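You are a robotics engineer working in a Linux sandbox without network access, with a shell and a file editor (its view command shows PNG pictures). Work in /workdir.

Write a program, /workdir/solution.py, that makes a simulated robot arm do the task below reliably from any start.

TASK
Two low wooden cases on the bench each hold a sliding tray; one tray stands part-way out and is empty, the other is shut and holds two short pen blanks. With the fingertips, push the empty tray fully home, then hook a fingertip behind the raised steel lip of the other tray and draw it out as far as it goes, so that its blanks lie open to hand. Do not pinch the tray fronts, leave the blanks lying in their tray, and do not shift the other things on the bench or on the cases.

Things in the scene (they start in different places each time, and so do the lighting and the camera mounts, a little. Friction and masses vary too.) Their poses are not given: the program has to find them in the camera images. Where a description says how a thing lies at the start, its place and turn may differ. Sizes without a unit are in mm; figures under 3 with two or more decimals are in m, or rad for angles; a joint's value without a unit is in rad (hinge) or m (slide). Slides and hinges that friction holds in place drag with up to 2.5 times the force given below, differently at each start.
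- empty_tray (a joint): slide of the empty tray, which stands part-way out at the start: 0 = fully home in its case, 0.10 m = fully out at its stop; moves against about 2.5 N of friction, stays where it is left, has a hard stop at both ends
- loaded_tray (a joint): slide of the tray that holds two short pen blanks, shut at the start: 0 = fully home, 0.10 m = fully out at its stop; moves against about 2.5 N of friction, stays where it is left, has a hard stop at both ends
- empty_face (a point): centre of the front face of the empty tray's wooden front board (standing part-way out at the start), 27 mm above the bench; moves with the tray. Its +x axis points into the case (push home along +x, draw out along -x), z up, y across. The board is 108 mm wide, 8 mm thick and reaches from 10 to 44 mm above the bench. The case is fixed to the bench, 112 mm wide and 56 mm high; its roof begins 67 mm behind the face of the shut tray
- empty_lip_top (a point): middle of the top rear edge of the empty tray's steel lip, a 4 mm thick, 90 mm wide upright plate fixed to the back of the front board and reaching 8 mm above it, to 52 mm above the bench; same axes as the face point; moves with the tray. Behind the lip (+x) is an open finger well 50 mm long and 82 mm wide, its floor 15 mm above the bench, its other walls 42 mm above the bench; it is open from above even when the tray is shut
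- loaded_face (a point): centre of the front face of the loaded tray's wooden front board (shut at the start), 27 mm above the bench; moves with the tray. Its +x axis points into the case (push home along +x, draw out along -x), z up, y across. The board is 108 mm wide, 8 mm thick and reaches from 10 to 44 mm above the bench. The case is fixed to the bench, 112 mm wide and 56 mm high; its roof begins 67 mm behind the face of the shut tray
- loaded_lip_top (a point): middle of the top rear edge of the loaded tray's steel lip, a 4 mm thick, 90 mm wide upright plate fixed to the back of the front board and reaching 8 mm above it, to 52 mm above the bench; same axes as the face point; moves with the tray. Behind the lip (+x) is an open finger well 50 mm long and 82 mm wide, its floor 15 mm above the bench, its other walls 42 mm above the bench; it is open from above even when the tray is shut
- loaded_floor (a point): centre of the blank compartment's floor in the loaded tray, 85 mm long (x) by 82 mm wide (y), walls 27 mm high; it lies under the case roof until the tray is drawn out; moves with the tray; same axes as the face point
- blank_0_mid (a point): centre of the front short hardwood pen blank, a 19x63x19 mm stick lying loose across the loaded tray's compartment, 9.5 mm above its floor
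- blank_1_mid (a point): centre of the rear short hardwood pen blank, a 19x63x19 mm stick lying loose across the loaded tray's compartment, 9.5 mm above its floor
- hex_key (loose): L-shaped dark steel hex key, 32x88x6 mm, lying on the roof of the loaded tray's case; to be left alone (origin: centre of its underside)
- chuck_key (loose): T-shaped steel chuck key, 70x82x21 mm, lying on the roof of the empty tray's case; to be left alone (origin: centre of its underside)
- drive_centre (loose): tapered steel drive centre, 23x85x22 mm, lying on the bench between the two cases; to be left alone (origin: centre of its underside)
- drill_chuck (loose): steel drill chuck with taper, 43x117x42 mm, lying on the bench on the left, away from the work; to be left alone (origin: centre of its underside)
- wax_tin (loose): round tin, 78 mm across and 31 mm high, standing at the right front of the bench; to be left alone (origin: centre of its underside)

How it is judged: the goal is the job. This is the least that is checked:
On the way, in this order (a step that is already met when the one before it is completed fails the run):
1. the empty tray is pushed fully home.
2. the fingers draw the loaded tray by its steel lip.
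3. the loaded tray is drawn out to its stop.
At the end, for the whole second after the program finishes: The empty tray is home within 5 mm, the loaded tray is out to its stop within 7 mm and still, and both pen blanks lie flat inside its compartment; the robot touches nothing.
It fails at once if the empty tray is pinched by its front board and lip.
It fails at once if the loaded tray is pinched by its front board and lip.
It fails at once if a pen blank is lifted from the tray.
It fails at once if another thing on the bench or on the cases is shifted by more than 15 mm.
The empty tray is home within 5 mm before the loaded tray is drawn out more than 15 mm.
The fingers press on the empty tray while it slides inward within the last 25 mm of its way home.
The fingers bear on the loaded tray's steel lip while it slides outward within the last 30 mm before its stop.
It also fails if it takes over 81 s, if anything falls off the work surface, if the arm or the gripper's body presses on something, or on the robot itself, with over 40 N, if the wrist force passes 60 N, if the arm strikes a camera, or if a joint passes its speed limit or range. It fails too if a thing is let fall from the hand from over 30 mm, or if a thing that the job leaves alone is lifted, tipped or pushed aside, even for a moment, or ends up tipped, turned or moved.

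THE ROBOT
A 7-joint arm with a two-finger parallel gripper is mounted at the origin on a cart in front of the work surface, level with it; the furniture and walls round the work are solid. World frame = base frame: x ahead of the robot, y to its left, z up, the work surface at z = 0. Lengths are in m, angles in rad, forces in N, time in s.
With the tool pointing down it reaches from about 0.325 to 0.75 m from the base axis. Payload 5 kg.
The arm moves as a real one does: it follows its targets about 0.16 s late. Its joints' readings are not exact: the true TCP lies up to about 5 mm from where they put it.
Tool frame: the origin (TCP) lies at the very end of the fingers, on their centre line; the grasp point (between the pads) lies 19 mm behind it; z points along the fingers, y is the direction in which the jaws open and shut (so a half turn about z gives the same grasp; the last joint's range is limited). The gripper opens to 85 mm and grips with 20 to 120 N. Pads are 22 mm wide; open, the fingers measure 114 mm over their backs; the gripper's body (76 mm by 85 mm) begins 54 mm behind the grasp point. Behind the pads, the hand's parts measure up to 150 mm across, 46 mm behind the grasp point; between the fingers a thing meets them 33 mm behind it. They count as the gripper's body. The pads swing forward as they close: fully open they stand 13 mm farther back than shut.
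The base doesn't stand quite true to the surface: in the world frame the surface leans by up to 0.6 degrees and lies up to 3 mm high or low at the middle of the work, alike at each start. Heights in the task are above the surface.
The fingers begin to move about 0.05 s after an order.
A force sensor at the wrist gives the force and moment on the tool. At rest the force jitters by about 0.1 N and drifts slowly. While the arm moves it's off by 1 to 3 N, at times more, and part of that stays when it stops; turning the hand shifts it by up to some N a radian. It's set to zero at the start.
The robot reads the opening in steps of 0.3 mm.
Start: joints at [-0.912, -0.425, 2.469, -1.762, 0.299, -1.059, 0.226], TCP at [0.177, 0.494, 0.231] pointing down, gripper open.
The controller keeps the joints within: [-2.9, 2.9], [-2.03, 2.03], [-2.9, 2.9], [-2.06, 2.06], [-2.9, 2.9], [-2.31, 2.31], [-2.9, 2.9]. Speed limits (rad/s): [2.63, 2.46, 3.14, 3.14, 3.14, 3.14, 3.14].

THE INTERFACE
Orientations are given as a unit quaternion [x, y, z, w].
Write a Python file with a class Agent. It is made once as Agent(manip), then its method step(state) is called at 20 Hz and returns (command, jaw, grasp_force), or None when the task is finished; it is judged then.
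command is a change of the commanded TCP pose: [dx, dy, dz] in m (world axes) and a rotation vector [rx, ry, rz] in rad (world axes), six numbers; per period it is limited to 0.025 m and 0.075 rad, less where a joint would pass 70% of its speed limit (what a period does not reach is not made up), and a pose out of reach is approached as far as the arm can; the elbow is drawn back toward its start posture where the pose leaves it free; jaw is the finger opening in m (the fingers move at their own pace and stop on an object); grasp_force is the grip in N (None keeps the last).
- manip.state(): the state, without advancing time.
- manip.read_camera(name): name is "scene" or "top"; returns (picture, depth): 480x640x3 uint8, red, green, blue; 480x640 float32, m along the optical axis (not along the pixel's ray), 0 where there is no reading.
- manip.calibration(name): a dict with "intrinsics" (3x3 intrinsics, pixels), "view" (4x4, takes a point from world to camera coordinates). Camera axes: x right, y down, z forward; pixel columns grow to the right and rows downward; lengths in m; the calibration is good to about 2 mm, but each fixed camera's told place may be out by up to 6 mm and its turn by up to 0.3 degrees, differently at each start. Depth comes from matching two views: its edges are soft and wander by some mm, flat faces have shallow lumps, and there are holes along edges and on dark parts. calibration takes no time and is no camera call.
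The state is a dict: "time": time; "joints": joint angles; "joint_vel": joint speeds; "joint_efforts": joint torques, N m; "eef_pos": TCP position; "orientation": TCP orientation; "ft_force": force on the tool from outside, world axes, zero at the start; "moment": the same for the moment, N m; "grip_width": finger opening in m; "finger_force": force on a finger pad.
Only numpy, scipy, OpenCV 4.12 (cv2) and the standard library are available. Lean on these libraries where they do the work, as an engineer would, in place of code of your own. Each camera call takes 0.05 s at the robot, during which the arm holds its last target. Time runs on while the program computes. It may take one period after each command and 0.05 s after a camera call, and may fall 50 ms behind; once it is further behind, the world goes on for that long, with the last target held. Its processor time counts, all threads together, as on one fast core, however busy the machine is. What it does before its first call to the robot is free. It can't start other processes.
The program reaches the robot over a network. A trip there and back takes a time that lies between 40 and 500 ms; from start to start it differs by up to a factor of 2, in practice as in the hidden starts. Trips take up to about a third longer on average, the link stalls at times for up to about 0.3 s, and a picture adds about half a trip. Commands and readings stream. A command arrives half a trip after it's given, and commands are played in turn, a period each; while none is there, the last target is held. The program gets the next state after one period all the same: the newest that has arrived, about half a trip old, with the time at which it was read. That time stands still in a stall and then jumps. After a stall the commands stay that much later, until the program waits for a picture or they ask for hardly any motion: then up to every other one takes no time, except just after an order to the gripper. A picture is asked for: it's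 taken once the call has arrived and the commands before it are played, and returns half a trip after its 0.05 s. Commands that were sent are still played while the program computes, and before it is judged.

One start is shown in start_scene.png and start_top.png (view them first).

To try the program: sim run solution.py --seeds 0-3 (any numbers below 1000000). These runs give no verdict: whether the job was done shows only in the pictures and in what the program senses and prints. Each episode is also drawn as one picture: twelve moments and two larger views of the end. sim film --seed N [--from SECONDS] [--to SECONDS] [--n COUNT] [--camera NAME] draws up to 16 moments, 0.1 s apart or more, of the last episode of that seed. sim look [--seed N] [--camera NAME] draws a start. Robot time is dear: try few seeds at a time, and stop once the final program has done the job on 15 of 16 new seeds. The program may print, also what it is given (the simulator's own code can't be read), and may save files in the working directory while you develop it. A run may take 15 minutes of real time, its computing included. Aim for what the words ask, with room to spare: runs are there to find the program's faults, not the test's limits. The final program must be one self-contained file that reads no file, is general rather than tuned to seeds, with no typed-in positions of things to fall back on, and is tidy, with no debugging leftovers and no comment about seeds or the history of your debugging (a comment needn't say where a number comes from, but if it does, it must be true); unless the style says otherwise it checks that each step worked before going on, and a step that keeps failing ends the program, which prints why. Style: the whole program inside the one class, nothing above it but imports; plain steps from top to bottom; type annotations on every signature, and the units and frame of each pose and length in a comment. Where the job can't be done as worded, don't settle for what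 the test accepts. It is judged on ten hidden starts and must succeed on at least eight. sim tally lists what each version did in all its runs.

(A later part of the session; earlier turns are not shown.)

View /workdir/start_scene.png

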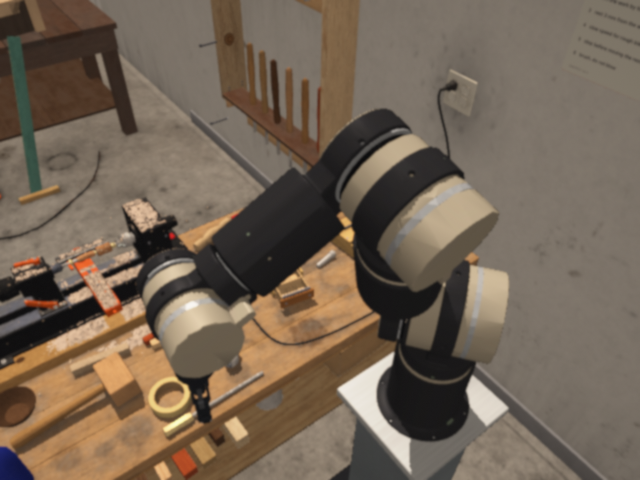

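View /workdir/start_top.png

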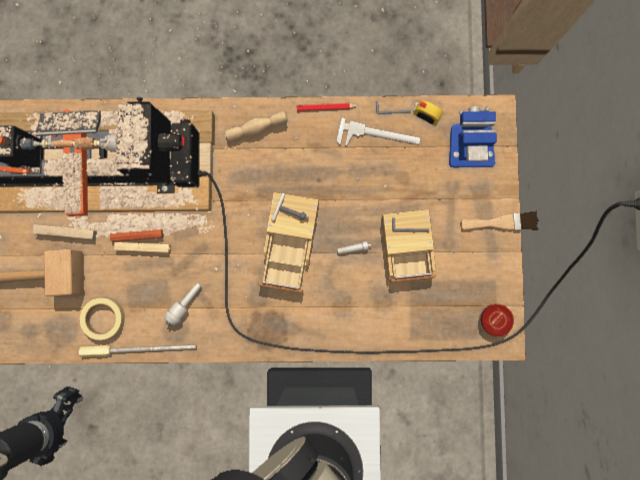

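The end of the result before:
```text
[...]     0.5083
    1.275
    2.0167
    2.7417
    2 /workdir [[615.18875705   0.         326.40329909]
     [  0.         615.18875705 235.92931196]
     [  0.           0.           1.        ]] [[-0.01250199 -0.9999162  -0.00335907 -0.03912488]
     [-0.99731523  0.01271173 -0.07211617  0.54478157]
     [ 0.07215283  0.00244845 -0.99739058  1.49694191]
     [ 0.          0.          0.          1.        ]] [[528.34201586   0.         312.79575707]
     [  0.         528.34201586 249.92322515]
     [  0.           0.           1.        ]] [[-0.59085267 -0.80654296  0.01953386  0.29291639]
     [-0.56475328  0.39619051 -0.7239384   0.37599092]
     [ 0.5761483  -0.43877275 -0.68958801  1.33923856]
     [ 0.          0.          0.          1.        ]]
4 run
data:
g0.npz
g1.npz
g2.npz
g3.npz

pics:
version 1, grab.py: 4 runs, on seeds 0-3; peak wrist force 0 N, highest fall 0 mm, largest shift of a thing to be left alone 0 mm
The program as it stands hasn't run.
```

```bash
cd /workdir; cat > view.py <<'E'
import numpy as np, cv2,sys
rows=[]
def cloud(z,K,V):
    v,u=np.mgrid[:480,:640]
    P=np.stack([(u-K[0,2])/K[0,0]*z,(v-K[1,2])/K[1,1]*z,z],-1)
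    return (P-V[:3,3])@V[:3,:3]
for n in range(4):
    d=np.load(f"data/g{n}.npz")
    p=d["top_p0"][...,::-1]; z=d["top_z0"]
    W=cloud(z,d["top_K"],d["top_V"])
    h=cv2.applyColorMap(np.clip((W[...,2]+.01)/.09*255,0,255).astype(np.uint8),cv2.COLORMAP_TURBO); h[z==0]=0
    s=np.s_[170:330,230:470]
    rows.append(np.hstack([cv2.resize(a[s],None,fx=4,fy=4,interpolation=cv2.INTER_CUBIC if a is p else cv2.INTER_NEAREST) for a in (p,h)]))
    print(np.nanstd(np.where(z>0,z-d["top_z1"],np.nan)[s][(d["top_z1"][s]>0)]), np.std(d["top_p0"].astype(float)-d["top_p1"]))
cv2.imwrite("a.png",np.vstack(rows[:2]));cv2.imwrite("b.png",np.vstack(rows[2:]))
E
python3 view.py
```

View /workdir/a.png

View /workdir/b.png

```text
0.0051487624 1.0714245141492
0.0051323627 1.047792709183404
0.0053107934 1.0778194965599324
0.005411915 1.0730606463528225
```

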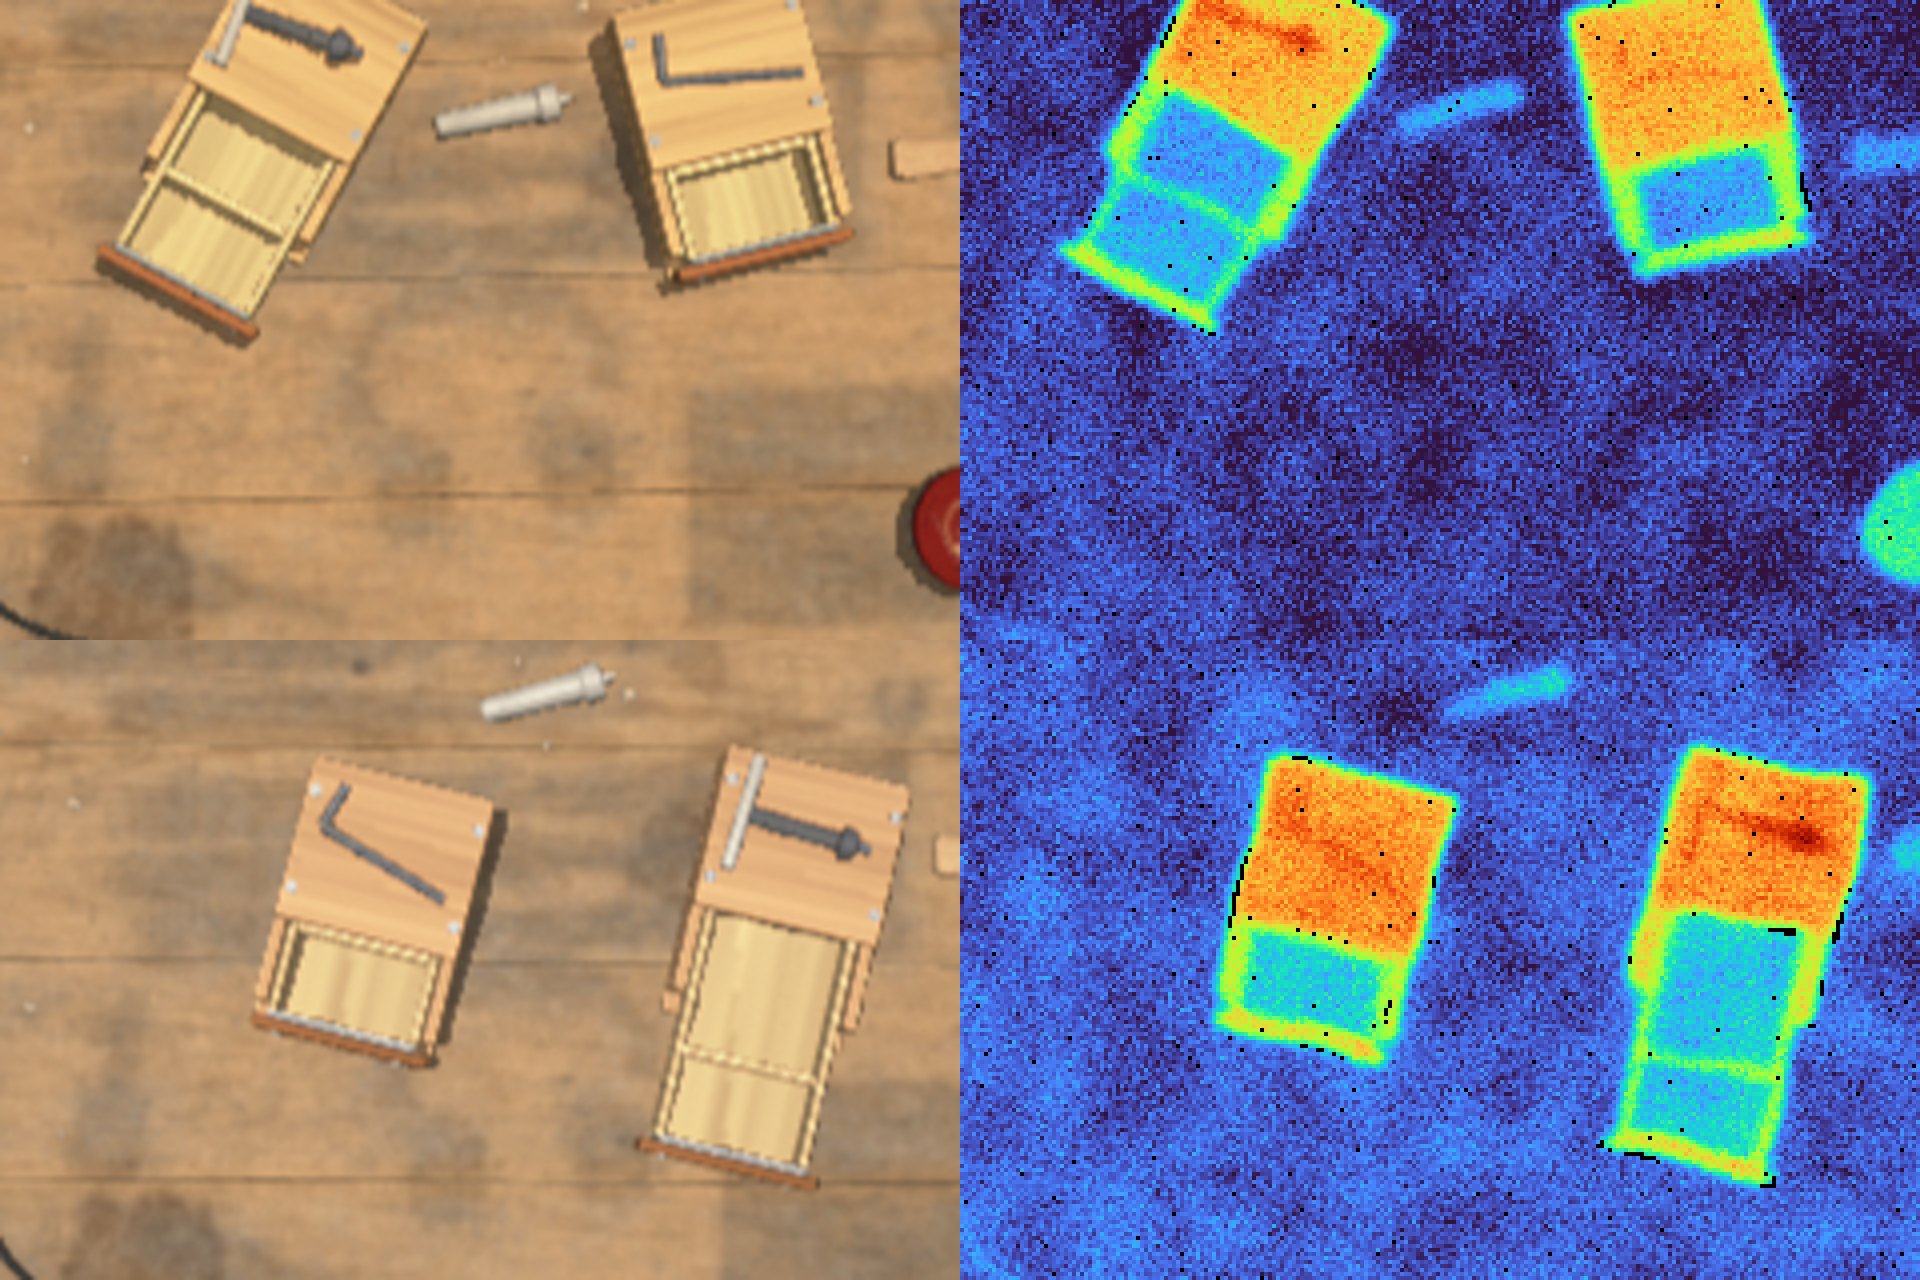

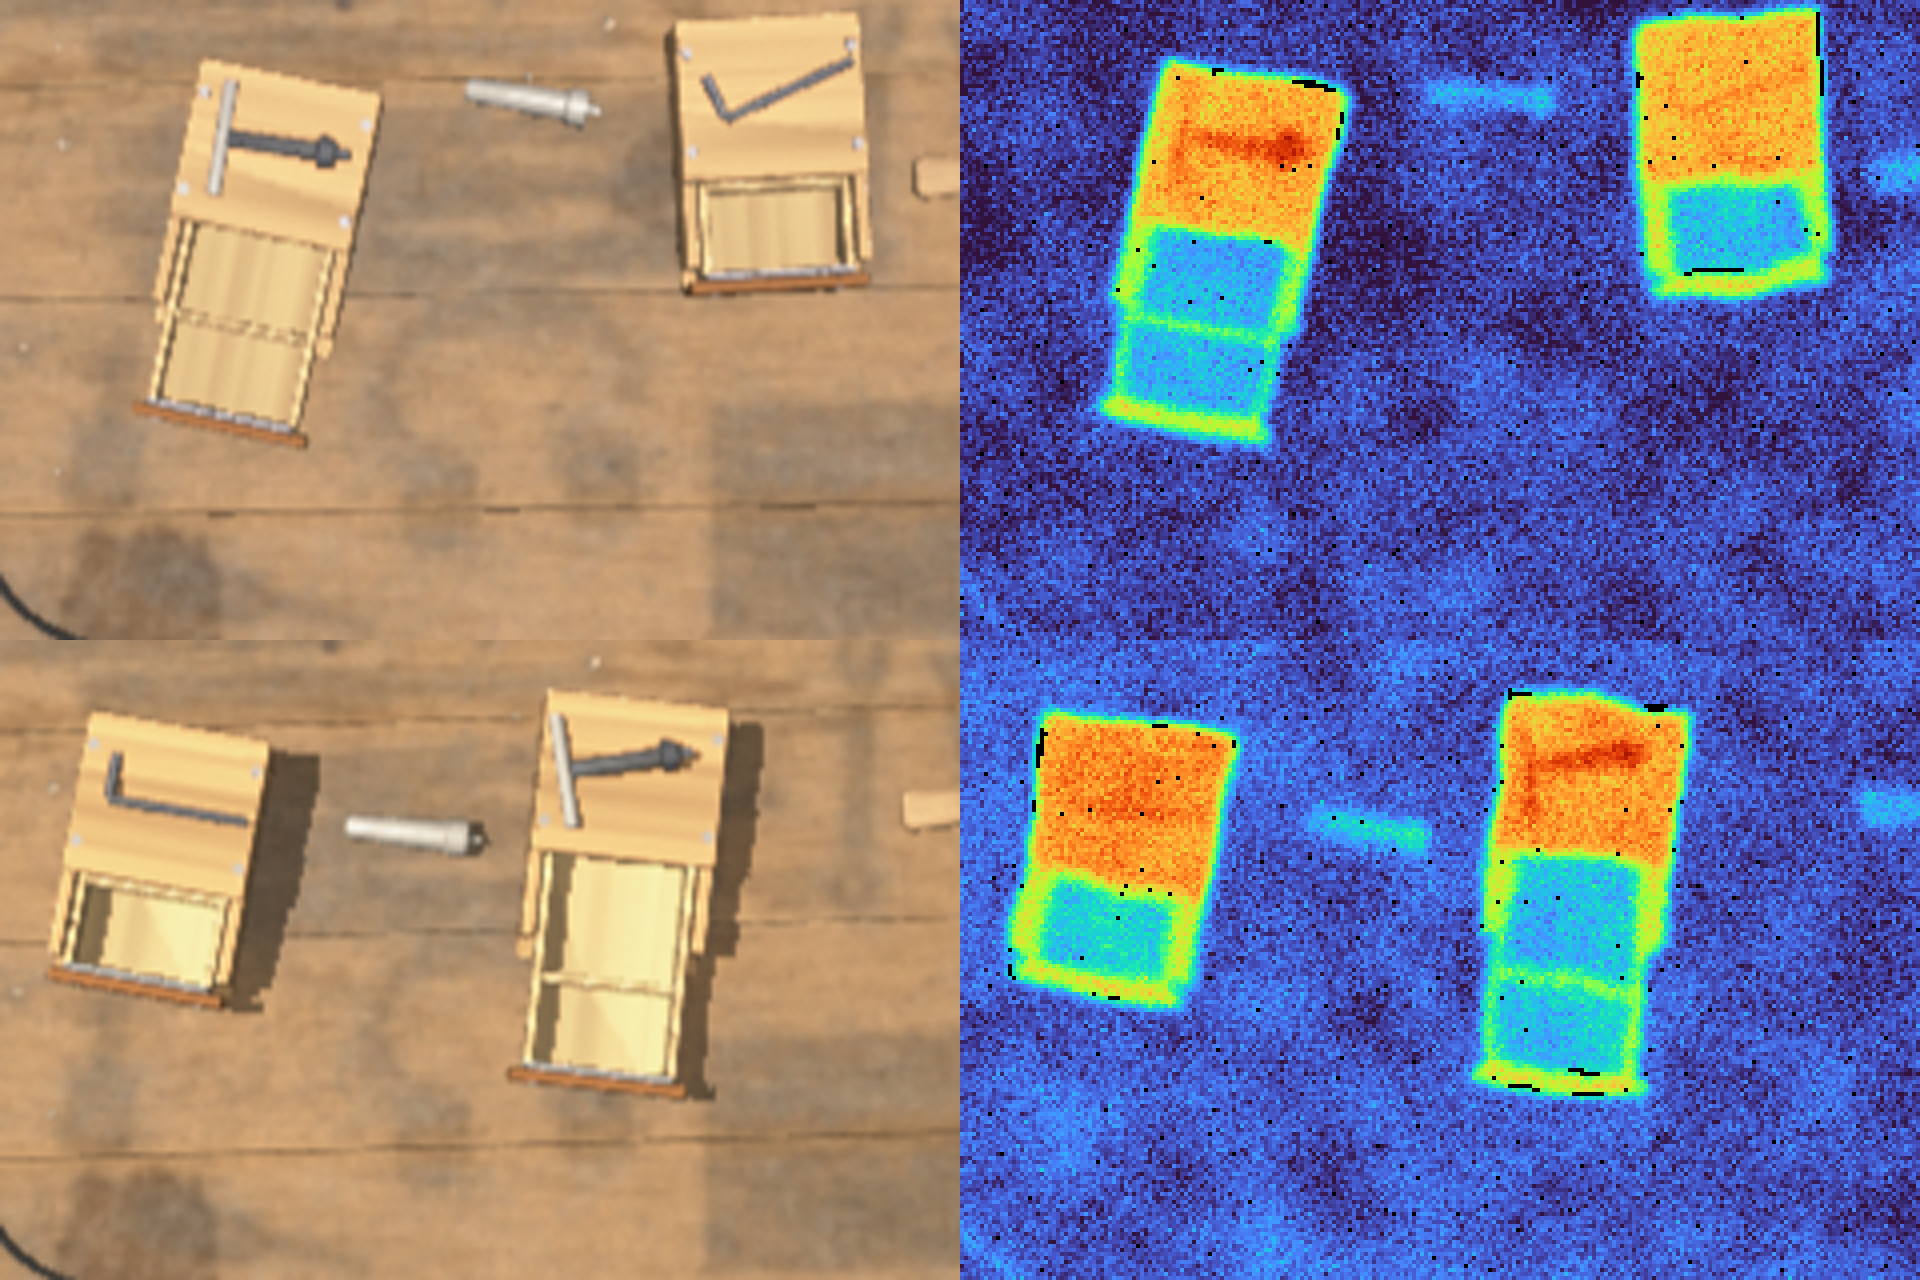

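```bash
cd /workdir; cat > fit.py <<'E'
import numpy as np, cv2, time
from scipy.special import ndtr
from scipy.optimize import least_squares
from scipy import ndimage
def cloud(z,K,V):
    v,u=np.mgrid[:480,:640]
    P=np.stack([(u-K[0,2])/K[0,0]*z,(v-K[1,2])/K[1,1]*z,z],-1)
    return (P-V[:3,3])@V[:3,:3]
def model(p,xy):
    x0,y0,a,s,L,hw,sg,z0,hr=p
    c,sn=np.cos(a),np.sin(a)
    x=(xy[:,0]-x0)*c+(xy[:,1]-y0)*sn; y=np.abs(-(xy[:,0]-x0)*sn+(xy[:,1]-y0)*c)
    b=lambda v,lo,hi: ndtr((v-lo)/sg)-ndtr((v-hi)/sg)
    t=x+s
    h=hr*b(x,.067,L)*b(y,-.056,.056)+hw*b(x,.008,.067)*b(y,.047,.056)
    h+=.044*b(t,0,.008)*b(y,-.054,.054)+.052*b(t,.008,.012)*b(y,-.045,.045)
    h+=b(x,.012-s,.067)*(.015*b(y,-.041,.041)+.042*b(y,.041,.046))
    h+=.027*b(t,.062,.066)*b(y,-.041,.041)
    return h+z0
ims=[]
for n in range(4):
    d=np.load(f"data/g{n}.npz");K,V=d["top_K"],d["top_V"]
    z=d["top_z0"];W=cloud(z,K,V);ok=z>0
    m=ok&(np.abs(W[...,2])<.015)&(W[...,0]>.3)&(W[...,0]<.8)&(np.abs(W[...,1])<.4)
    pl=np.linalg.lstsq(np.c_[W[m][:,:2],np.ones(m.sum())],W[m][:,2],rcond=None)[0]
    print("plane",np.degrees(pl[:2]),pl@[.5,0,1])
    W[...,2]-=W[...,:2]@pl[:2]+pl[2]
    H=cv2.medianBlur(np.where(ok,W[...,2],0).astype(np.float32),5)
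    mask=cv2.morphologyEx(((H>.046)&(H<.09)).astype(np.uint8),cv2.MORPH_OPEN,np.ones((9,9)))
    lab,k=ndimage.label(mask)
    im=cv2.resize(d["top_p0"][...,::-1],None,fx=4,fy=4,interpolation=cv2.INTER_CUBIC)
    for i in range(1,k+1):
        P=W[(lab==i)&ok]
        (cx,cy),(w,h),a=cv2.minAreaRect(P[:,:2].astype(np.float32))
        print("  cand",np.round([cx,cy,w,h,a],3))
        if not(.08<min(w,h) and max(w,h)<.14):continue
        Q=W[ok&(np.hypot(W[...,0]-cx,W[...,1]-cy)<.26)]
        a=np.radians((a+45)%90-45); u=np.array([np.cos(a),np.sin(a)]);o=np.array([cx,cy])-.12*u
        x=(Q[:,:2]-o)@u;y=(Q[:,:2]-o)@[-u[1],u[0]]
        Q=Q[(x>-.12)&(x<.19)&(abs(y)<.075)]
        ps=[[*o,a,s,.172,.044,.003,0,.056] for s in np.arange(0,.101,.005)]
        p=min(ps,key=lambda p:np.abs(model(p,Q)-Q[:,2]).mean())
        r=least_squares(lambda p:model(p,Q)-Q[:,2],p,loss="soft_l1",f_scale=.005,x_scale=[1,1,10,1,1,1,1,1,1])
        print("     fit",np.round(r.x,4),np.degrees(r.x[2]).round(1),np.abs(r.fun).mean().round(4))
        x0,y0,a,s,L=r.x[:5];R=np.array([[np.cos(a),-np.sin(a)],[np.sin(a),np.cos(a)]])
        for (xa,xb,hw,zz) in [(.067,L,.056,.056),(-s,-s+.008,.054,.044),(-s+.012,-s+.062,.041,.042)]:
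            c=np.array([[xa,-hw],[xb,-hw],[xb,hw],[xa,hw]])@R.T+[x0,y0]
            c=np.c_[c,zz+c@pl[:2]+pl[2]]@V[:3,:3].T+V[:3,3];c=c@K.T;c=c[:,:2]/c[:,2:]
            cv2.polylines(im,[np.round((c+.5)*4-.5).astype(np.int32)],True,(255,0,0),1)
    ims.append(im[150*4:330*4,230*4:470*4])
cv2.imwrite("a.png",np.vstack([np.hstack(ims[:2]),np.hstack(ims[2:])]))
E
python3 fit.py
```

View /workdir/a.png

```text
plane [-0.10834226  0.25499406] -0.0036611416610622845
  cand [ 1.027e+00 -6.220e-01  6.800e-02  8.000e-03  8.906e+00]
  cand [ 0.976 -0.625  0.038  0.009  0.444]
  cand [ 8.6800e-01 -2.8300e-01  4.7000e-02  2.9000e-02  7.8919e+01]
  cand [0.861 0.515 0.023 0.014 3.11 ]
  cand [ 0.76  -0.39   0.034  0.066  1.508]
  cand [7.6400e-01 5.1800e-01 3.8000e-02 2.2000e-02 7.4922e+01]
  cand [ 6.5900e-01 -6.0000e-03  1.1400e-01  9.5000e-02  6.0409e+01]
     fit [ 5.609e-01  5.240e-02 -5.279e-01  5.320e-02  1.673e-01  5.190e-02
  4.000e-03 -5.000e-04  5.670e-02] -30.2 0.0042
  cand [ 0.64  -0.252  0.095  0.113  8.841]
     fit [ 0.5291 -0.2756  0.2091 -0.0011  0.1671  0.0499  0.0041 -0.0006  0.0577] 12.0 0.004
  cand [4.8100e-01 6.1800e-01 8.4000e-02 1.0200e-01 8.9069e+01]
     fit [ 3.651e-01  6.292e-01  5.440e-02 -5.860e-02  1.687e-01 -1.300e-03
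  4.100e-03 -6.000e-04  6.140e-02] 3.1 0.007
  cand [ 2.8400e-01 -6.2400e-01  8.0000e-03  2.9000e-02  8.3405e+01]
plane [-0.2836487   0.04541021] 0.00047385322562214357
  cand [ 0.879 -0.29   0.041  0.044  3.071]
  cand [ 7.6500e-01 -3.9700e-01  6.7000e-02  3.7000e-02  8.5997e+01]
  cand [0.708 0.735 0.013 0.041 3.026]
  cand [7.0400e-01 4.8300e-01 7.0000e-02 1.6000e-02 8.9015e+01]
  cand [0.702 0.646 0.014 0.035 0.878]
  cand [ 0.6   -0.28   0.113  0.091 79.652]
     fit [ 4.904e-01 -2.553e-01 -2.254e-01  8.410e-02  1.648e-01  5.510e-02
  4.200e-03  4.000e-04  5.660e-02] -12.9 0.0043
  cand [ 5.9100e-01 -2.9000e-02  1.0700e-01  9.8000e-02  7.5671e+01]
     fit [ 4.787e-01 -1.900e-03 -2.391e-01 -9.000e-04  1.703e-01  4.480e-02
  4.400e-03 -2.000e-04  5.670e-02] -13.7 0.0034
  cand [0.489 0.612 0.109 0.078 0.525]
  cand [ 2.1700e-01 -6.2500e-01  6.0000e-03  2.7000e-02  8.6238e+01]
plane [-0.1799513  -0.09084461] -0.0032891732234644733
  cand [ 0.878 -0.293  0.036  0.042  0.96 ]
  cand [0.864 0.503 0.027 0.015 8.035]
  cand [ 0.82  -0.404  0.026  0.06   5.186]
  cand [ 0.766 -0.403  0.036  0.067  0.957]
  cand [7.690e-01 5.070e-01 3.500e-02 2.200e-02 7.767e+01]
  cand [6.7800e-01 4.4800e-01 7.2000e-02 6.4000e-02 8.5786e+01]
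  cand [0.692 0.665 0.022 0.048 1.822]
  cand [ 0.641 -0.279  0.094  0.106  1.451]
     fit [ 0.5255 -0.2872  0.0424  0.0011  0.1703  0.0539  0.0043 -0.0013  0.0563] 2.4 0.0039
  cand [6.1100e-01 1.9000e-02 1.1000e-01 9.6000e-02 7.9448e+01]
     fit [ 4.990e-01  4.570e-02 -2.145e-01  5.610e-02  1.679e-01  4.670e-02
  4.100e-03 -3.000e-04  5.740e-02] -12.3 0.0039
  cand [0.481 0.606 0.105 0.078 0.929]
plane [-0.03024113  0.2726636 ] 0.00022252706103776851
  cand [ 0.881 -0.287  0.033  0.042  1.26 ]
  cand [ 8.2400e-01 -4.1400e-01  3.3000e-02  2.8000e-02  8.7847e+01]
  cand [ 8.2600e-01 -3.8200e-01  2.9000e-02  2.5000e-02  8.7535e+01]
  cand [ 0.77  -0.395  0.034  0.067  0.279]
  cand [6.8600e-01 5.0700e-01 2.8000e-02 4.2000e-02 8.7076e+01]
  cand [ 0.62  -0.195  0.105  0.092 82.844]
     fit [ 5.073e-01 -1.793e-01 -1.451e-01  7.730e-02  1.656e-01  4.700e-02
  4.100e-03  2.000e-04  5.600e-02] -8.3 0.004
  cand [ 0.614  0.088  0.109  0.098 79.626]
     fit [ 5.004e-01  1.131e-01 -2.166e-01  1.600e-03  1.700e-01  4.720e-02
  3.900e-03 -4.000e-04  5.610e-02] -12.4 0.0038
  cand [4.8900e-01 6.1100e-01 7.9000e-02 1.0500e-01 8.9412e+01]
```

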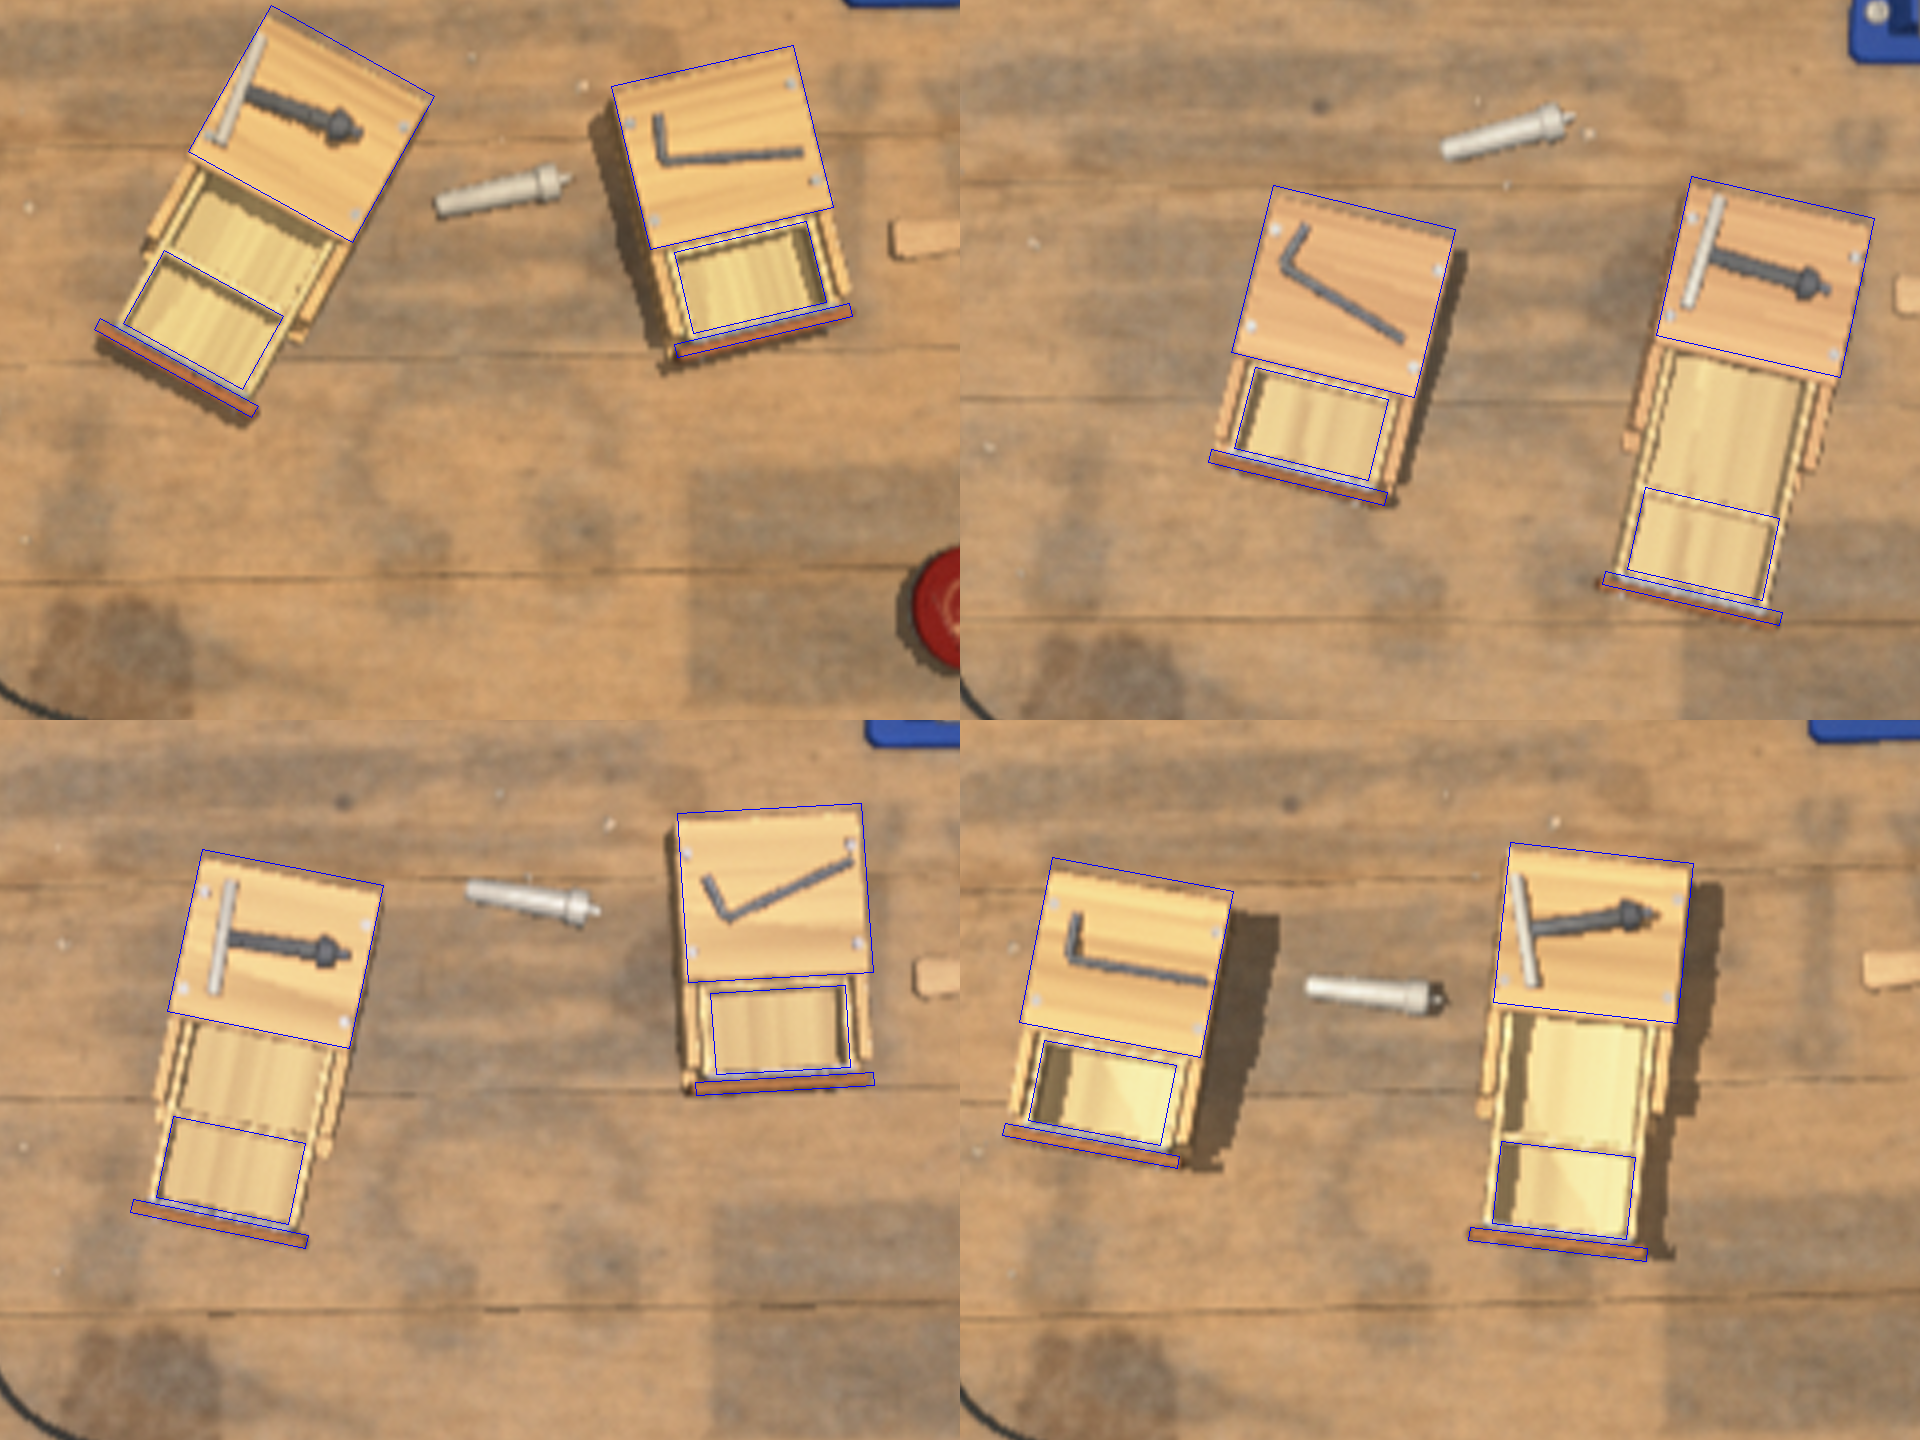

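```bash
cd /workdir; cat > solution.py <<'E'
from typing import Any, Generator, NamedTuple, Optional

import cv2
import numpy as np
from scipy import ndimage
from scipy.optimize import least_squares
from scipy.spatial.transform import Rotation
from scipy.special import ndtr


class Agent:
    """Push the empty tray home, then draw the loaded tray out by its lip.

    The jaws stay shut and point down, so the two fingertips act as one and cannot pinch.
    Lengths are in m, angles in rad, forces in N and times in s.
    World frame: the robot's base. Case frame: origin on the bench under the face of the
    shut tray, x into the case, y across, z up.
    """

    Motion = Generator[np.ndarray, None, Any]  # yields one TCP pose change (m, rad, world) a period

    class Failure(Exception):
        """A step did not work."""

    class Case(NamedTuple):
        origin: np.ndarray  # m, world: origin of the case frame
        yaw: float  # rad, about world z: heading of the case's x axis
        slide: float  # m, along the case's -x: how far the tray stands out

        def axis(self) -> np.ndarray:
            """The case's x axis as a unit vector in the world frame."""
            return np.array([np.cos(self.yaw), np.sin(self.yaw), 0.0])

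        def point(self, x: float, z: float) -> np.ndarray:
            """The point (x, 0, z) of the case frame (m) in the world frame (m)."""
            return self.origin + x * self.axis() + [0.0, 0.0, z]

    PERIOD = 0.05  # s
    TRIES = 3  # attempts at a step before giving up
    GRIP = 60.0  # N, holds the jaws shut

    TRAVEL = 0.100  # m, case x: from home to the outer stop
    LIP_BACK = 0.012  # m, case x: rear side of the lip, behind the tray's face
    WELL_MIDDLE = 0.037  # m, case x: middle of the finger well, behind the tray's face
    FINGER = 0.008  # m, tool y: from the TCP to the back of a shut fingertip
    RUN_UP = 0.035  # m, case x: from the TCP to the tray's face before a push
    PUSH_HEIGHT = 0.024  # m, case z of the TCP: on the front board
    HOOK_HEIGHT = 0.033  # m, case z of the TCP: between the well's floor and the lip's top
    CLEAR_HEIGHT = 0.120  # m, case z of the TCP: above the cases and the things on them
    PLACE_ERROR = 0.018  # m, world: allowance for camera and arm errors together
    SEEN_ERROR = 0.006  # m, case x: allowance for a slide measured in the depth picture

    TOUCH_FORCE = 8.0  # N, means a collision on the way down
    STOP_FORCE = 12.0  # N, more than a tray's friction and the sensor's error together

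    def __init__(self, manip: Any) -> None:
        self.manip = manip
        self.state = manip.state()
        self.target = np.array(self.state["eef_pos"])  # m, world: commanded TCP position
        self.turn = Rotation.from_quat(self.state["orientation"])  # world: commanded TCP orientation
        self.start = (self.target.copy(), self.turn)  # world: TCP pose that leaves the view free
        self.job = self.run()

    def step(self, state: dict) -> Optional[tuple[np.ndarray, float, float]]:
        self.state = state
        try:
            return next(self.job), 0.0, self.GRIP
        except StopIteration:
            print("Done: the empty tray is home and the loaded tray is out at its stop.")
        except self.Failure as why:
            print(f"Stopped: {why}.")
        return None

    # The job

    def run(self) -> Motion:
        # 1. Find both cases; the tray that stands out is the empty one.
        loaded, empty = self.find_cases()

        # 2. Push the empty tray home and see that it is.
        for _ in range(self.TRIES):
            offset = yield from self.push_home(empty)
            yield from self.move(*self.start)
            empty = self.look_again(empty)
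            if offset is not None and empty.slide < self.SEEN_ERROR:
                break
        else:
            raise self.Failure(f"the empty tray did not reach home; it is {empty.slide * 1000:.0f} mm out")

        # 3. Draw the loaded tray out and see that it is.
        for _ in range(self.TRIES):
            felt_stop = yield from self.draw_out(loaded._replace(origin=loaded.origin + offset))
            yield from self.move(*self.start)
            loaded = self.look_again(loaded)
            if felt_stop and loaded.slide > self.TRAVEL - self.SEEN_ERROR:
                break
        else:
            raise self.Failure(f"the loaded tray did not reach its stop; it is {loaded.slide * 1000:.0f} mm out")

    def push_home(self, case: Case) -> Motion:
        """Push on the front board until the tray stops, and rise clear.

        Returns where the stop was felt less where it was seen (m, world), or None if it was not felt.
        """
        stop = case.point(-self.FINGER, self.PUSH_HEIGHT)  # m, world: TCP with the tray home
        stop_felt = None  # m, world
        if (yield from self.lower(case, -case.slide - self.RUN_UP, self.PUSH_HEIGHT)):
            stop_felt = yield from self.slide_to_stop(stop, case.axis())
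        yield from self.rise(case)
        if stop_felt is None:
            return None
        return ((stop_felt - stop) @ case.axis()) * case.axis()

    def draw_out(self, case: Case) -> Motion:
        """Hook behind the lip, pull until the tray stops, and rise clear. Returns whether the stop was felt."""
        stop = case.point(self.LIP_BACK + self.FINGER - self.TRAVEL, self.HOOK_HEIGHT)  # m, world: TCP
        stop_felt = None  # m, world
        if (yield from self.lower(case, self.WELL_MIDDLE - case.slide, self.HOOK_HEIGHT)):
            stop_felt = yield from self.slide_to_stop(stop, -case.axis())
        yield from self.rise(case)
        return stop_felt is not None

    # Moving

    def lower(self, case: Case, x: float, z: float) -> Motion:
        """Bring the TCP straight down to (x, 0, z) (m, case frame). Returns whether the way was free."""
        # Tool z down and tool y along the case, so that the back of one finger meets the tray.
        turn = Rotation.from_euler("xz", [np.pi, case.yaw + np.pi / 2])  # world
        yield from self.move(case.point(x, self.CLEAR_HEIGHT), turn)
        if self.state["grip_width"] > 0.003:
            raise self.Failure("the jaws did not shut")
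        yield from self.move(case.point(x, 0.068), turn)
        rest = yield from self.resting_force()
        touched = yield from self.feel(case.point(x, z), 0.015, rest, self.TOUCH_FORCE)
        if touched:
            print("The fingers met something on the way down.")
        return not touched

    def slide_to_stop(self, stop: np.ndarray, way: np.ndarray) -> Motion:
        """Drive a tray along the unit vector way (world) to its stop, then let go of it.

        stop is the TCP position expected there (m, world). Returns the one felt, or None.
        """
        rest = yield from self.resting_force()
        stop_felt = None  # m, world
        if (yield from self.feel(stop - self.PLACE_ERROR * way, 0.030, rest, self.STOP_FORCE)):
            print("The tray jammed short of its stop.")
        elif (yield from self.feel(stop + self.PLACE_ERROR * way, 0.004, rest, self.STOP_FORCE)):
            stop_felt = np.array(self.state["eef_pos"])
        else:
            print("The tray's stop was not felt.")
        yield from self.glide(self.state["eef_pos"] - 0.012 * way, self.turn)
        return stop_felt

    def rise(self, case: Case) -> Motion:
        """Lift the TCP straight up to the clear height."""
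        above = np.append(self.target[:2], case.origin[2] + self.CLEAR_HEIGHT)  # m, world
        yield from self.glide(above, self.turn)

    def feel(self, goal: np.ndarray, speed: float, rest: np.ndarray, limit: float) -> Motion:
        """Move the TCP straight to goal (m, world) at speed (m/s).

        Returns True as soon as the force against the motion, less rest (N, world), passes limit (N).
        """
        way = (goal - self.target) / np.linalg.norm(goal - self.target)  # unit vector, world
        lead = 0.001 + 0.8 * speed  # m: the target waits rather than run further ahead of the readings
        deadline = self.state["time"] + 4.0 + 2.0 * np.linalg.norm(goal - self.target) / speed
        while self.state["time"] < deadline:
            if (rest - self.state["ft_force"]) @ way > limit:
                return True
            left = (goal - self.target) @ way  # m
            ahead = (self.target - self.state["eef_pos"]) @ way  # m
            if left < 1e-6 and ahead < 0.002:
                return False
            advance = max(0.0, min(speed * self.PERIOD, left, lead - ahead))  # m
            yield self.command(self.target + advance * way, self.turn)
        raise self.Failure("the arm does not follow its target")

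    def move(self, goal: np.ndarray, turn: Rotation) -> Motion:
        """Move the TCP through free space to goal (m, world) and turn (world), and see that it arrives."""
        for _ in range(self.TRIES):
            yield from self.glide(goal, turn)
            deadline = self.state["time"] + 2.5
            while self.state["time"] < deadline:
                yield self.command(goal, turn)
                actual = Rotation.from_quat(self.state["orientation"])  # world
                if np.linalg.norm(goal - self.state["eef_pos"]) < 0.002 and (turn * actual.inv()).magnitude() < 0.02:
                    return
            # The controller drops what it cannot reach in a period: go on from where the arm is.
            self.target, self.turn = np.array(self.state["eef_pos"]), actual
        raise self.Failure(f"the arm cannot reach {np.round(goal, 3)}")

    def glide(self, goal: np.ndarray, turn: Rotation) -> Motion:
        """Carry the target smoothly along a straight line to goal (m, world) and turn (world)."""
        origin, first = self.target, self.turn  # m, world; world
        rotation = (turn * first.inv()).as_rotvec()  # rad, world
        duration = 0.4 + max(np.linalg.norm(goal - origin) / 0.28, np.linalg.norm(rotation) / 0.7)  # s
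        phases = np.linspace(0.0, np.pi, int(duration / self.PERIOD) + 1)[1:]
        for share in (1.0 - np.cos(phases)) / 2.0:
            yield self.command(origin + share * (goal - origin), Rotation.from_rotvec(share * rotation) * first)

    def resting_force(self) -> Motion:
        """Hold still for a moment. Returns the wrist force (N, world)."""
        for _ in range(6):
            yield self.command(self.target, self.turn)
        return np.array(self.state["ft_force"])

    def command(self, position: np.ndarray, turn: Rotation) -> np.ndarray:
        """The pose change (m, rad, world) that takes the target to position (m, world) and turn (world)."""
        change = np.concatenate([position - self.target, (turn * self.turn.inv()).as_rotvec()])
        self.target, self.turn = position, turn
        return change

    # Seeing

    def find_cases(self) -> list[Case]:
        """Find the two cases by their roofs. Returns the one with the shut tray first."""
        for _ in range(self.TRIES):
            cloud = self.read_cloud()
            heights = cv2.medianBlur(np.nan_to_num(cloud[..., 2]).astype(np.float32), 5)  # m, world z
            raised = ndimage.binary_opening((heights > 0.044) & (heights < 0.090), np.ones((9, 9)))
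            labels, count = ndimage.label(raised)
            fits = []
            for label in range(1, count + 1):
                roof = cloud[(labels == label) & np.isfinite(cloud[..., 2]), :2]  # m, world x and y
                centre, sides, angle = cv2.minAreaRect(roof.astype(np.float32))  # m, m, degrees
                if min(sides) < 0.075 or max(sides) > 0.190:
                    continue
                # The roof's edges give the yaw up to a quarter turn; its middle lies at case x = 0.116 m.
                guesses = [
                    self.Case(np.array([centre[0] - 0.116 * np.cos(yaw), centre[1] - 0.116 * np.sin(yaw), 0.0]), yaw, 0.0)
                    for yaw in (np.radians(angle) + np.arange(4) * np.pi / 2 + np.pi) % (2 * np.pi) - np.pi
                    if np.cos(yaw) > 0.3
                ]
                fits += [self.fit_case(cloud, guess) for guess in guesses]
            cases = sorted((case for case in fits if case is not None), key=lambda case: case.slide)
            if len(cases) == 2 and cases[0].slide < 0.010 < cases[1].slide:
                return cases
        raise self.Failure("the top camera does not show one shut and one open tray")

    def look_again(self, case: Case) -> Case:
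        """Measure a known case and its tray's slide anew."""
        for _ in range(self.TRIES):
            seen = self.fit_case(self.read_cloud(), case)
            if seen is not None:
                return seen
        raise self.Failure("the top camera no longer shows the case")

    def read_cloud(self) -> np.ndarray:
        """The top camera's depth as 480x640 points (m, world; NaN in holes), with the bench at z = 0."""
        _, depth = self.manip.read_camera("top")
        calibration = self.manip.calibration("top")
        view = np.asarray(calibration["view"])  # world to camera
        rows, columns = np.indices(depth.shape)
        rays = np.dstack([columns, rows, np.ones_like(rows)]) @ np.linalg.inv(calibration["intrinsics"]).T
        cloud = (rays * np.where(depth > 0, depth, np.nan)[..., None] - view[:3, 3]) @ view[:3, :3]
        cloud[..., 2] -= np.median(cloud[np.abs(cloud[..., 2]) < 0.020, 2])
        return cloud

    def fit_case(self, cloud: np.ndarray, guess: Case) -> Optional[Case]:
        """Fit the case's shape to the cloud (m, world) around the guess. Returns None if it does not match."""
        x, y = self.in_case_frame(cloud, guess.origin, guess.yaw)
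        points = cloud[(x > -0.125) & (x < 0.190) & (np.abs(y) < 0.075)]  # m, world
        if len(points) < 1000:
            return None

        def misfit(pose: np.ndarray) -> np.ndarray:
            """Height errors (m) for a pose: world x, y, z (m), yaw (rad) and slide (m)."""
            x, y = self.in_case_frame(points, pose[:3], pose[3])
            return pose[2] + self.case_height(x, y, pose[4]) - points[:, 2]

        poses = [np.array([*guess.origin, guess.yaw, slide]) for slide in np.linspace(0.0, self.TRAVEL, 15)]
        first = min(poses, key=lambda pose: np.abs(misfit(pose)).mean())
        fit = least_squares(misfit, first, loss="soft_l1", f_scale=0.005, x_scale=[1, 1, 1, 10, 1], max_nfev=20)
        if np.abs(fit.fun).mean() > 0.006 or not -0.010 < fit.x[4] < self.TRAVEL + 0.010:
            return None
        return self.Case(np.append(fit.x[:2], 0.0), fit.x[3], fit.x[4])

    @staticmethod
    def in_case_frame(points: np.ndarray, origin: np.ndarray, yaw: float) -> tuple[np.ndarray, np.ndarray]:
        """Case x and y (m) of points (m, world), for a case at origin (m, world) and yaw (rad)."""
        dx, dy = points[..., 0] - origin[0], points[..., 1] - origin[1]
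        return dx * np.cos(yaw) + dy * np.sin(yaw), dy * np.cos(yaw) - dx * np.sin(yaw)

    @staticmethod
    def case_height(x: np.ndarray, y: np.ndarray, slide: float) -> np.ndarray:
        """Height (m) of a case and its tray at (x, y) (m, case frame), blurred as the depth camera sees it."""

        def band(value: np.ndarray, low: float, high: float) -> np.ndarray:
            """1 between low and high (m) and 0 outside, with soft edges."""
            return ndtr((value - low) / 0.004) - ndtr((value - high) / 0.004)

        behind_face, side = x + slide, np.abs(y)  # m
        roof = 0.056 * band(x, 0.067, 0.166) * band(y, -0.056, 0.056)
        case_walls = 0.048 * band(x, 0.008, 0.067) * band(side, 0.047, 0.056)
        board = 0.044 * band(behind_face, 0.0, 0.008) * band(y, -0.054, 0.054)
        lip = 0.052 * band(behind_face, 0.008, 0.012) * band(y, -0.045, 0.045)
        tray = band(x, 0.012 - slide, 0.067) * (0.015 * band(y, -0.041, 0.041) + 0.042 * band(side, 0.041, 0.046))
        divider = 0.027 * band(behind_face, 0.062, 0.066) * band(y, -0.041, 0.041)
        return roof + case_walls + board + lip + tray + divider
E
cat > wrap.txt <<'E'

_Base=Agent
class Agent(_Base):
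    def __init__(s,m):
        import time
        super().__init__(m); s.log=[]; s.tag=str(time.time_ns())[-9:-3]; s.nc=0
    def step(s,st):
        r=super().step(st)
        s.log.append([st["time"],*st["eef_pos"],*s.target,*st["ft_force"],st["grip_width"],*st["joints"]])
        if r is None:
            np.save(f"data/log_{s.tag}.npy",np.array(s.log)); print("log",s.tag)
        return r
    def read_cloud(s):
        c=super().read_cloud(); np.save(f"data/c_{s.tag}_{s.nc}.npy",c.astype(np.float32)); s.nc+=1; return c
    def fit_case(s,c,g):
        r=super().fit_case(c,g)
        print(" t%.1f fit"%s.state["time"],None if r is None else (r.origin.round(4).tolist(),round(np.degrees(r.yaw),1),round(r.slide*1000,1))); return r
    def slide_to_stop(s,stop,way):
        r=yield from super().slide_to_stop(stop,way)
        print(" t%.1f stop past expected mm"%s.state["time"],None if r is None else round((r-stop)@way*1000,1)); return r
E
cat > off.py <<'E'
import numpy as np,time
from solution import Agent
class M:
    def __init__(s,n): s.d=np.load(f"data/g{n}.npz"); s.i=0
    def state(s): return dict(eef_pos=[0,0,0],orientation=[0,0,0,1])
    def read_camera(s,c): s.i+=1; return None,s.d[f"top_z{(s.i-1)%3}"]
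    def calibration(s,c): return dict(intrinsics=s.d["top_K"],view=s.d["top_V"])
for n in range(4):
    a=Agent(M(n))
    for k in range(2):
        t=time.process_time();c=a.find_cases();print([(x.origin.round(4),np.degrees(x.yaw).round(1),x.slide.round(4)) for x in c],time.process_time()-t)
E
OMP_NUM_THREADS=1 python3 off.py && cat solution.py wrap.txt > dev.py && sim run dev.py --seeds 0
```

```text
[(array([ 0.5294, -0.2755,  0.    ]), np.float64(12.0), np.float64(-0.0009)), (array([0.5611, 0.0523, 0.    ]), np.float64(-30.2), np.float64(0.0535))] 1.011073028
[(array([ 0.5304, -0.2748,  0.    ]), np.float64(10.8), np.float64(0.0002)), (array([0.561 , 0.0524, 0.    ]), np.float64(-30.3), np.float64(0.0539))] 0.9788253269999998
[(array([ 0.4805, -0.0024,  0.    ]), np.float64(-13.6), np.float64(0.0008)), (array([ 0.4898, -0.2552,  0.    ]), np.float64(-12.9), np.float64(0.0836))] 0.633908484
[(array([ 0.4803, -0.0024,  0.    ]), np.float64(-13.6), np.float64(0.0006)), (array([ 0.4887, -0.2549,  0.    ]), np.float64(-12.1), np.float64(0.0824))] 0.6676198269999998
[(array([ 0.5268, -0.287 ,  0.    ]), np.float64(2.4), np.float64(0.0021)), (array([0.4997, 0.0456, 0.    ]), np.float64(-12.3), np.float64(0.0569))] 0.5981106999999999
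[(array([ 0.5277, -0.2858,  0.    ]), np.float64(2.3), np.float64(0.0018)), (array([0.4994, 0.0473, 0.    ]), np.float64(-12.5), np.float64(0.0567))] 0.5955340690000002
[(array([0.5016, 0.1129, 0.    ]), np.float64(-12.3), np.float64(0.0028)), (array([ 0.5072, -0.1792,  0.    ]), np.float64(-8.3), np.float64(0.0772))] 0.6052393929999997
[(array([0.5003, 0.1114, 0.    ]), np.float64(-11.8), np.float64(0.0013)), (array([ 0.5075, -0.1781,  0.    ]), np.float64(-9.2), np.float64(0.0757))] 0.6060947930000005
seed 0: stopped at 3.30 s: the arm or the gripper's body pressed on something with over 40 N (3.3 s, 0.69 s of it while the program computed)
  peaks (forces smoothed over 0.04 s; joint_speed as a share of its limit): {'wrist_N': 105.52, 'joint_speed': 0.7}
  printed:
     t0.0 fit ([0.4898, -0.2552, 0.0], np.float64(-12.9), np.float64(83.6))
     t0.0 fit ([0.4805, -0.0024, 0.0], np.float64(-13.6), np.float64(0.8))
     t0.0 fit None
seed 0 drawn, picture: /workdir/pics/film_5_0.png
1 run
```

View /workdir/pics/film_5_0.png

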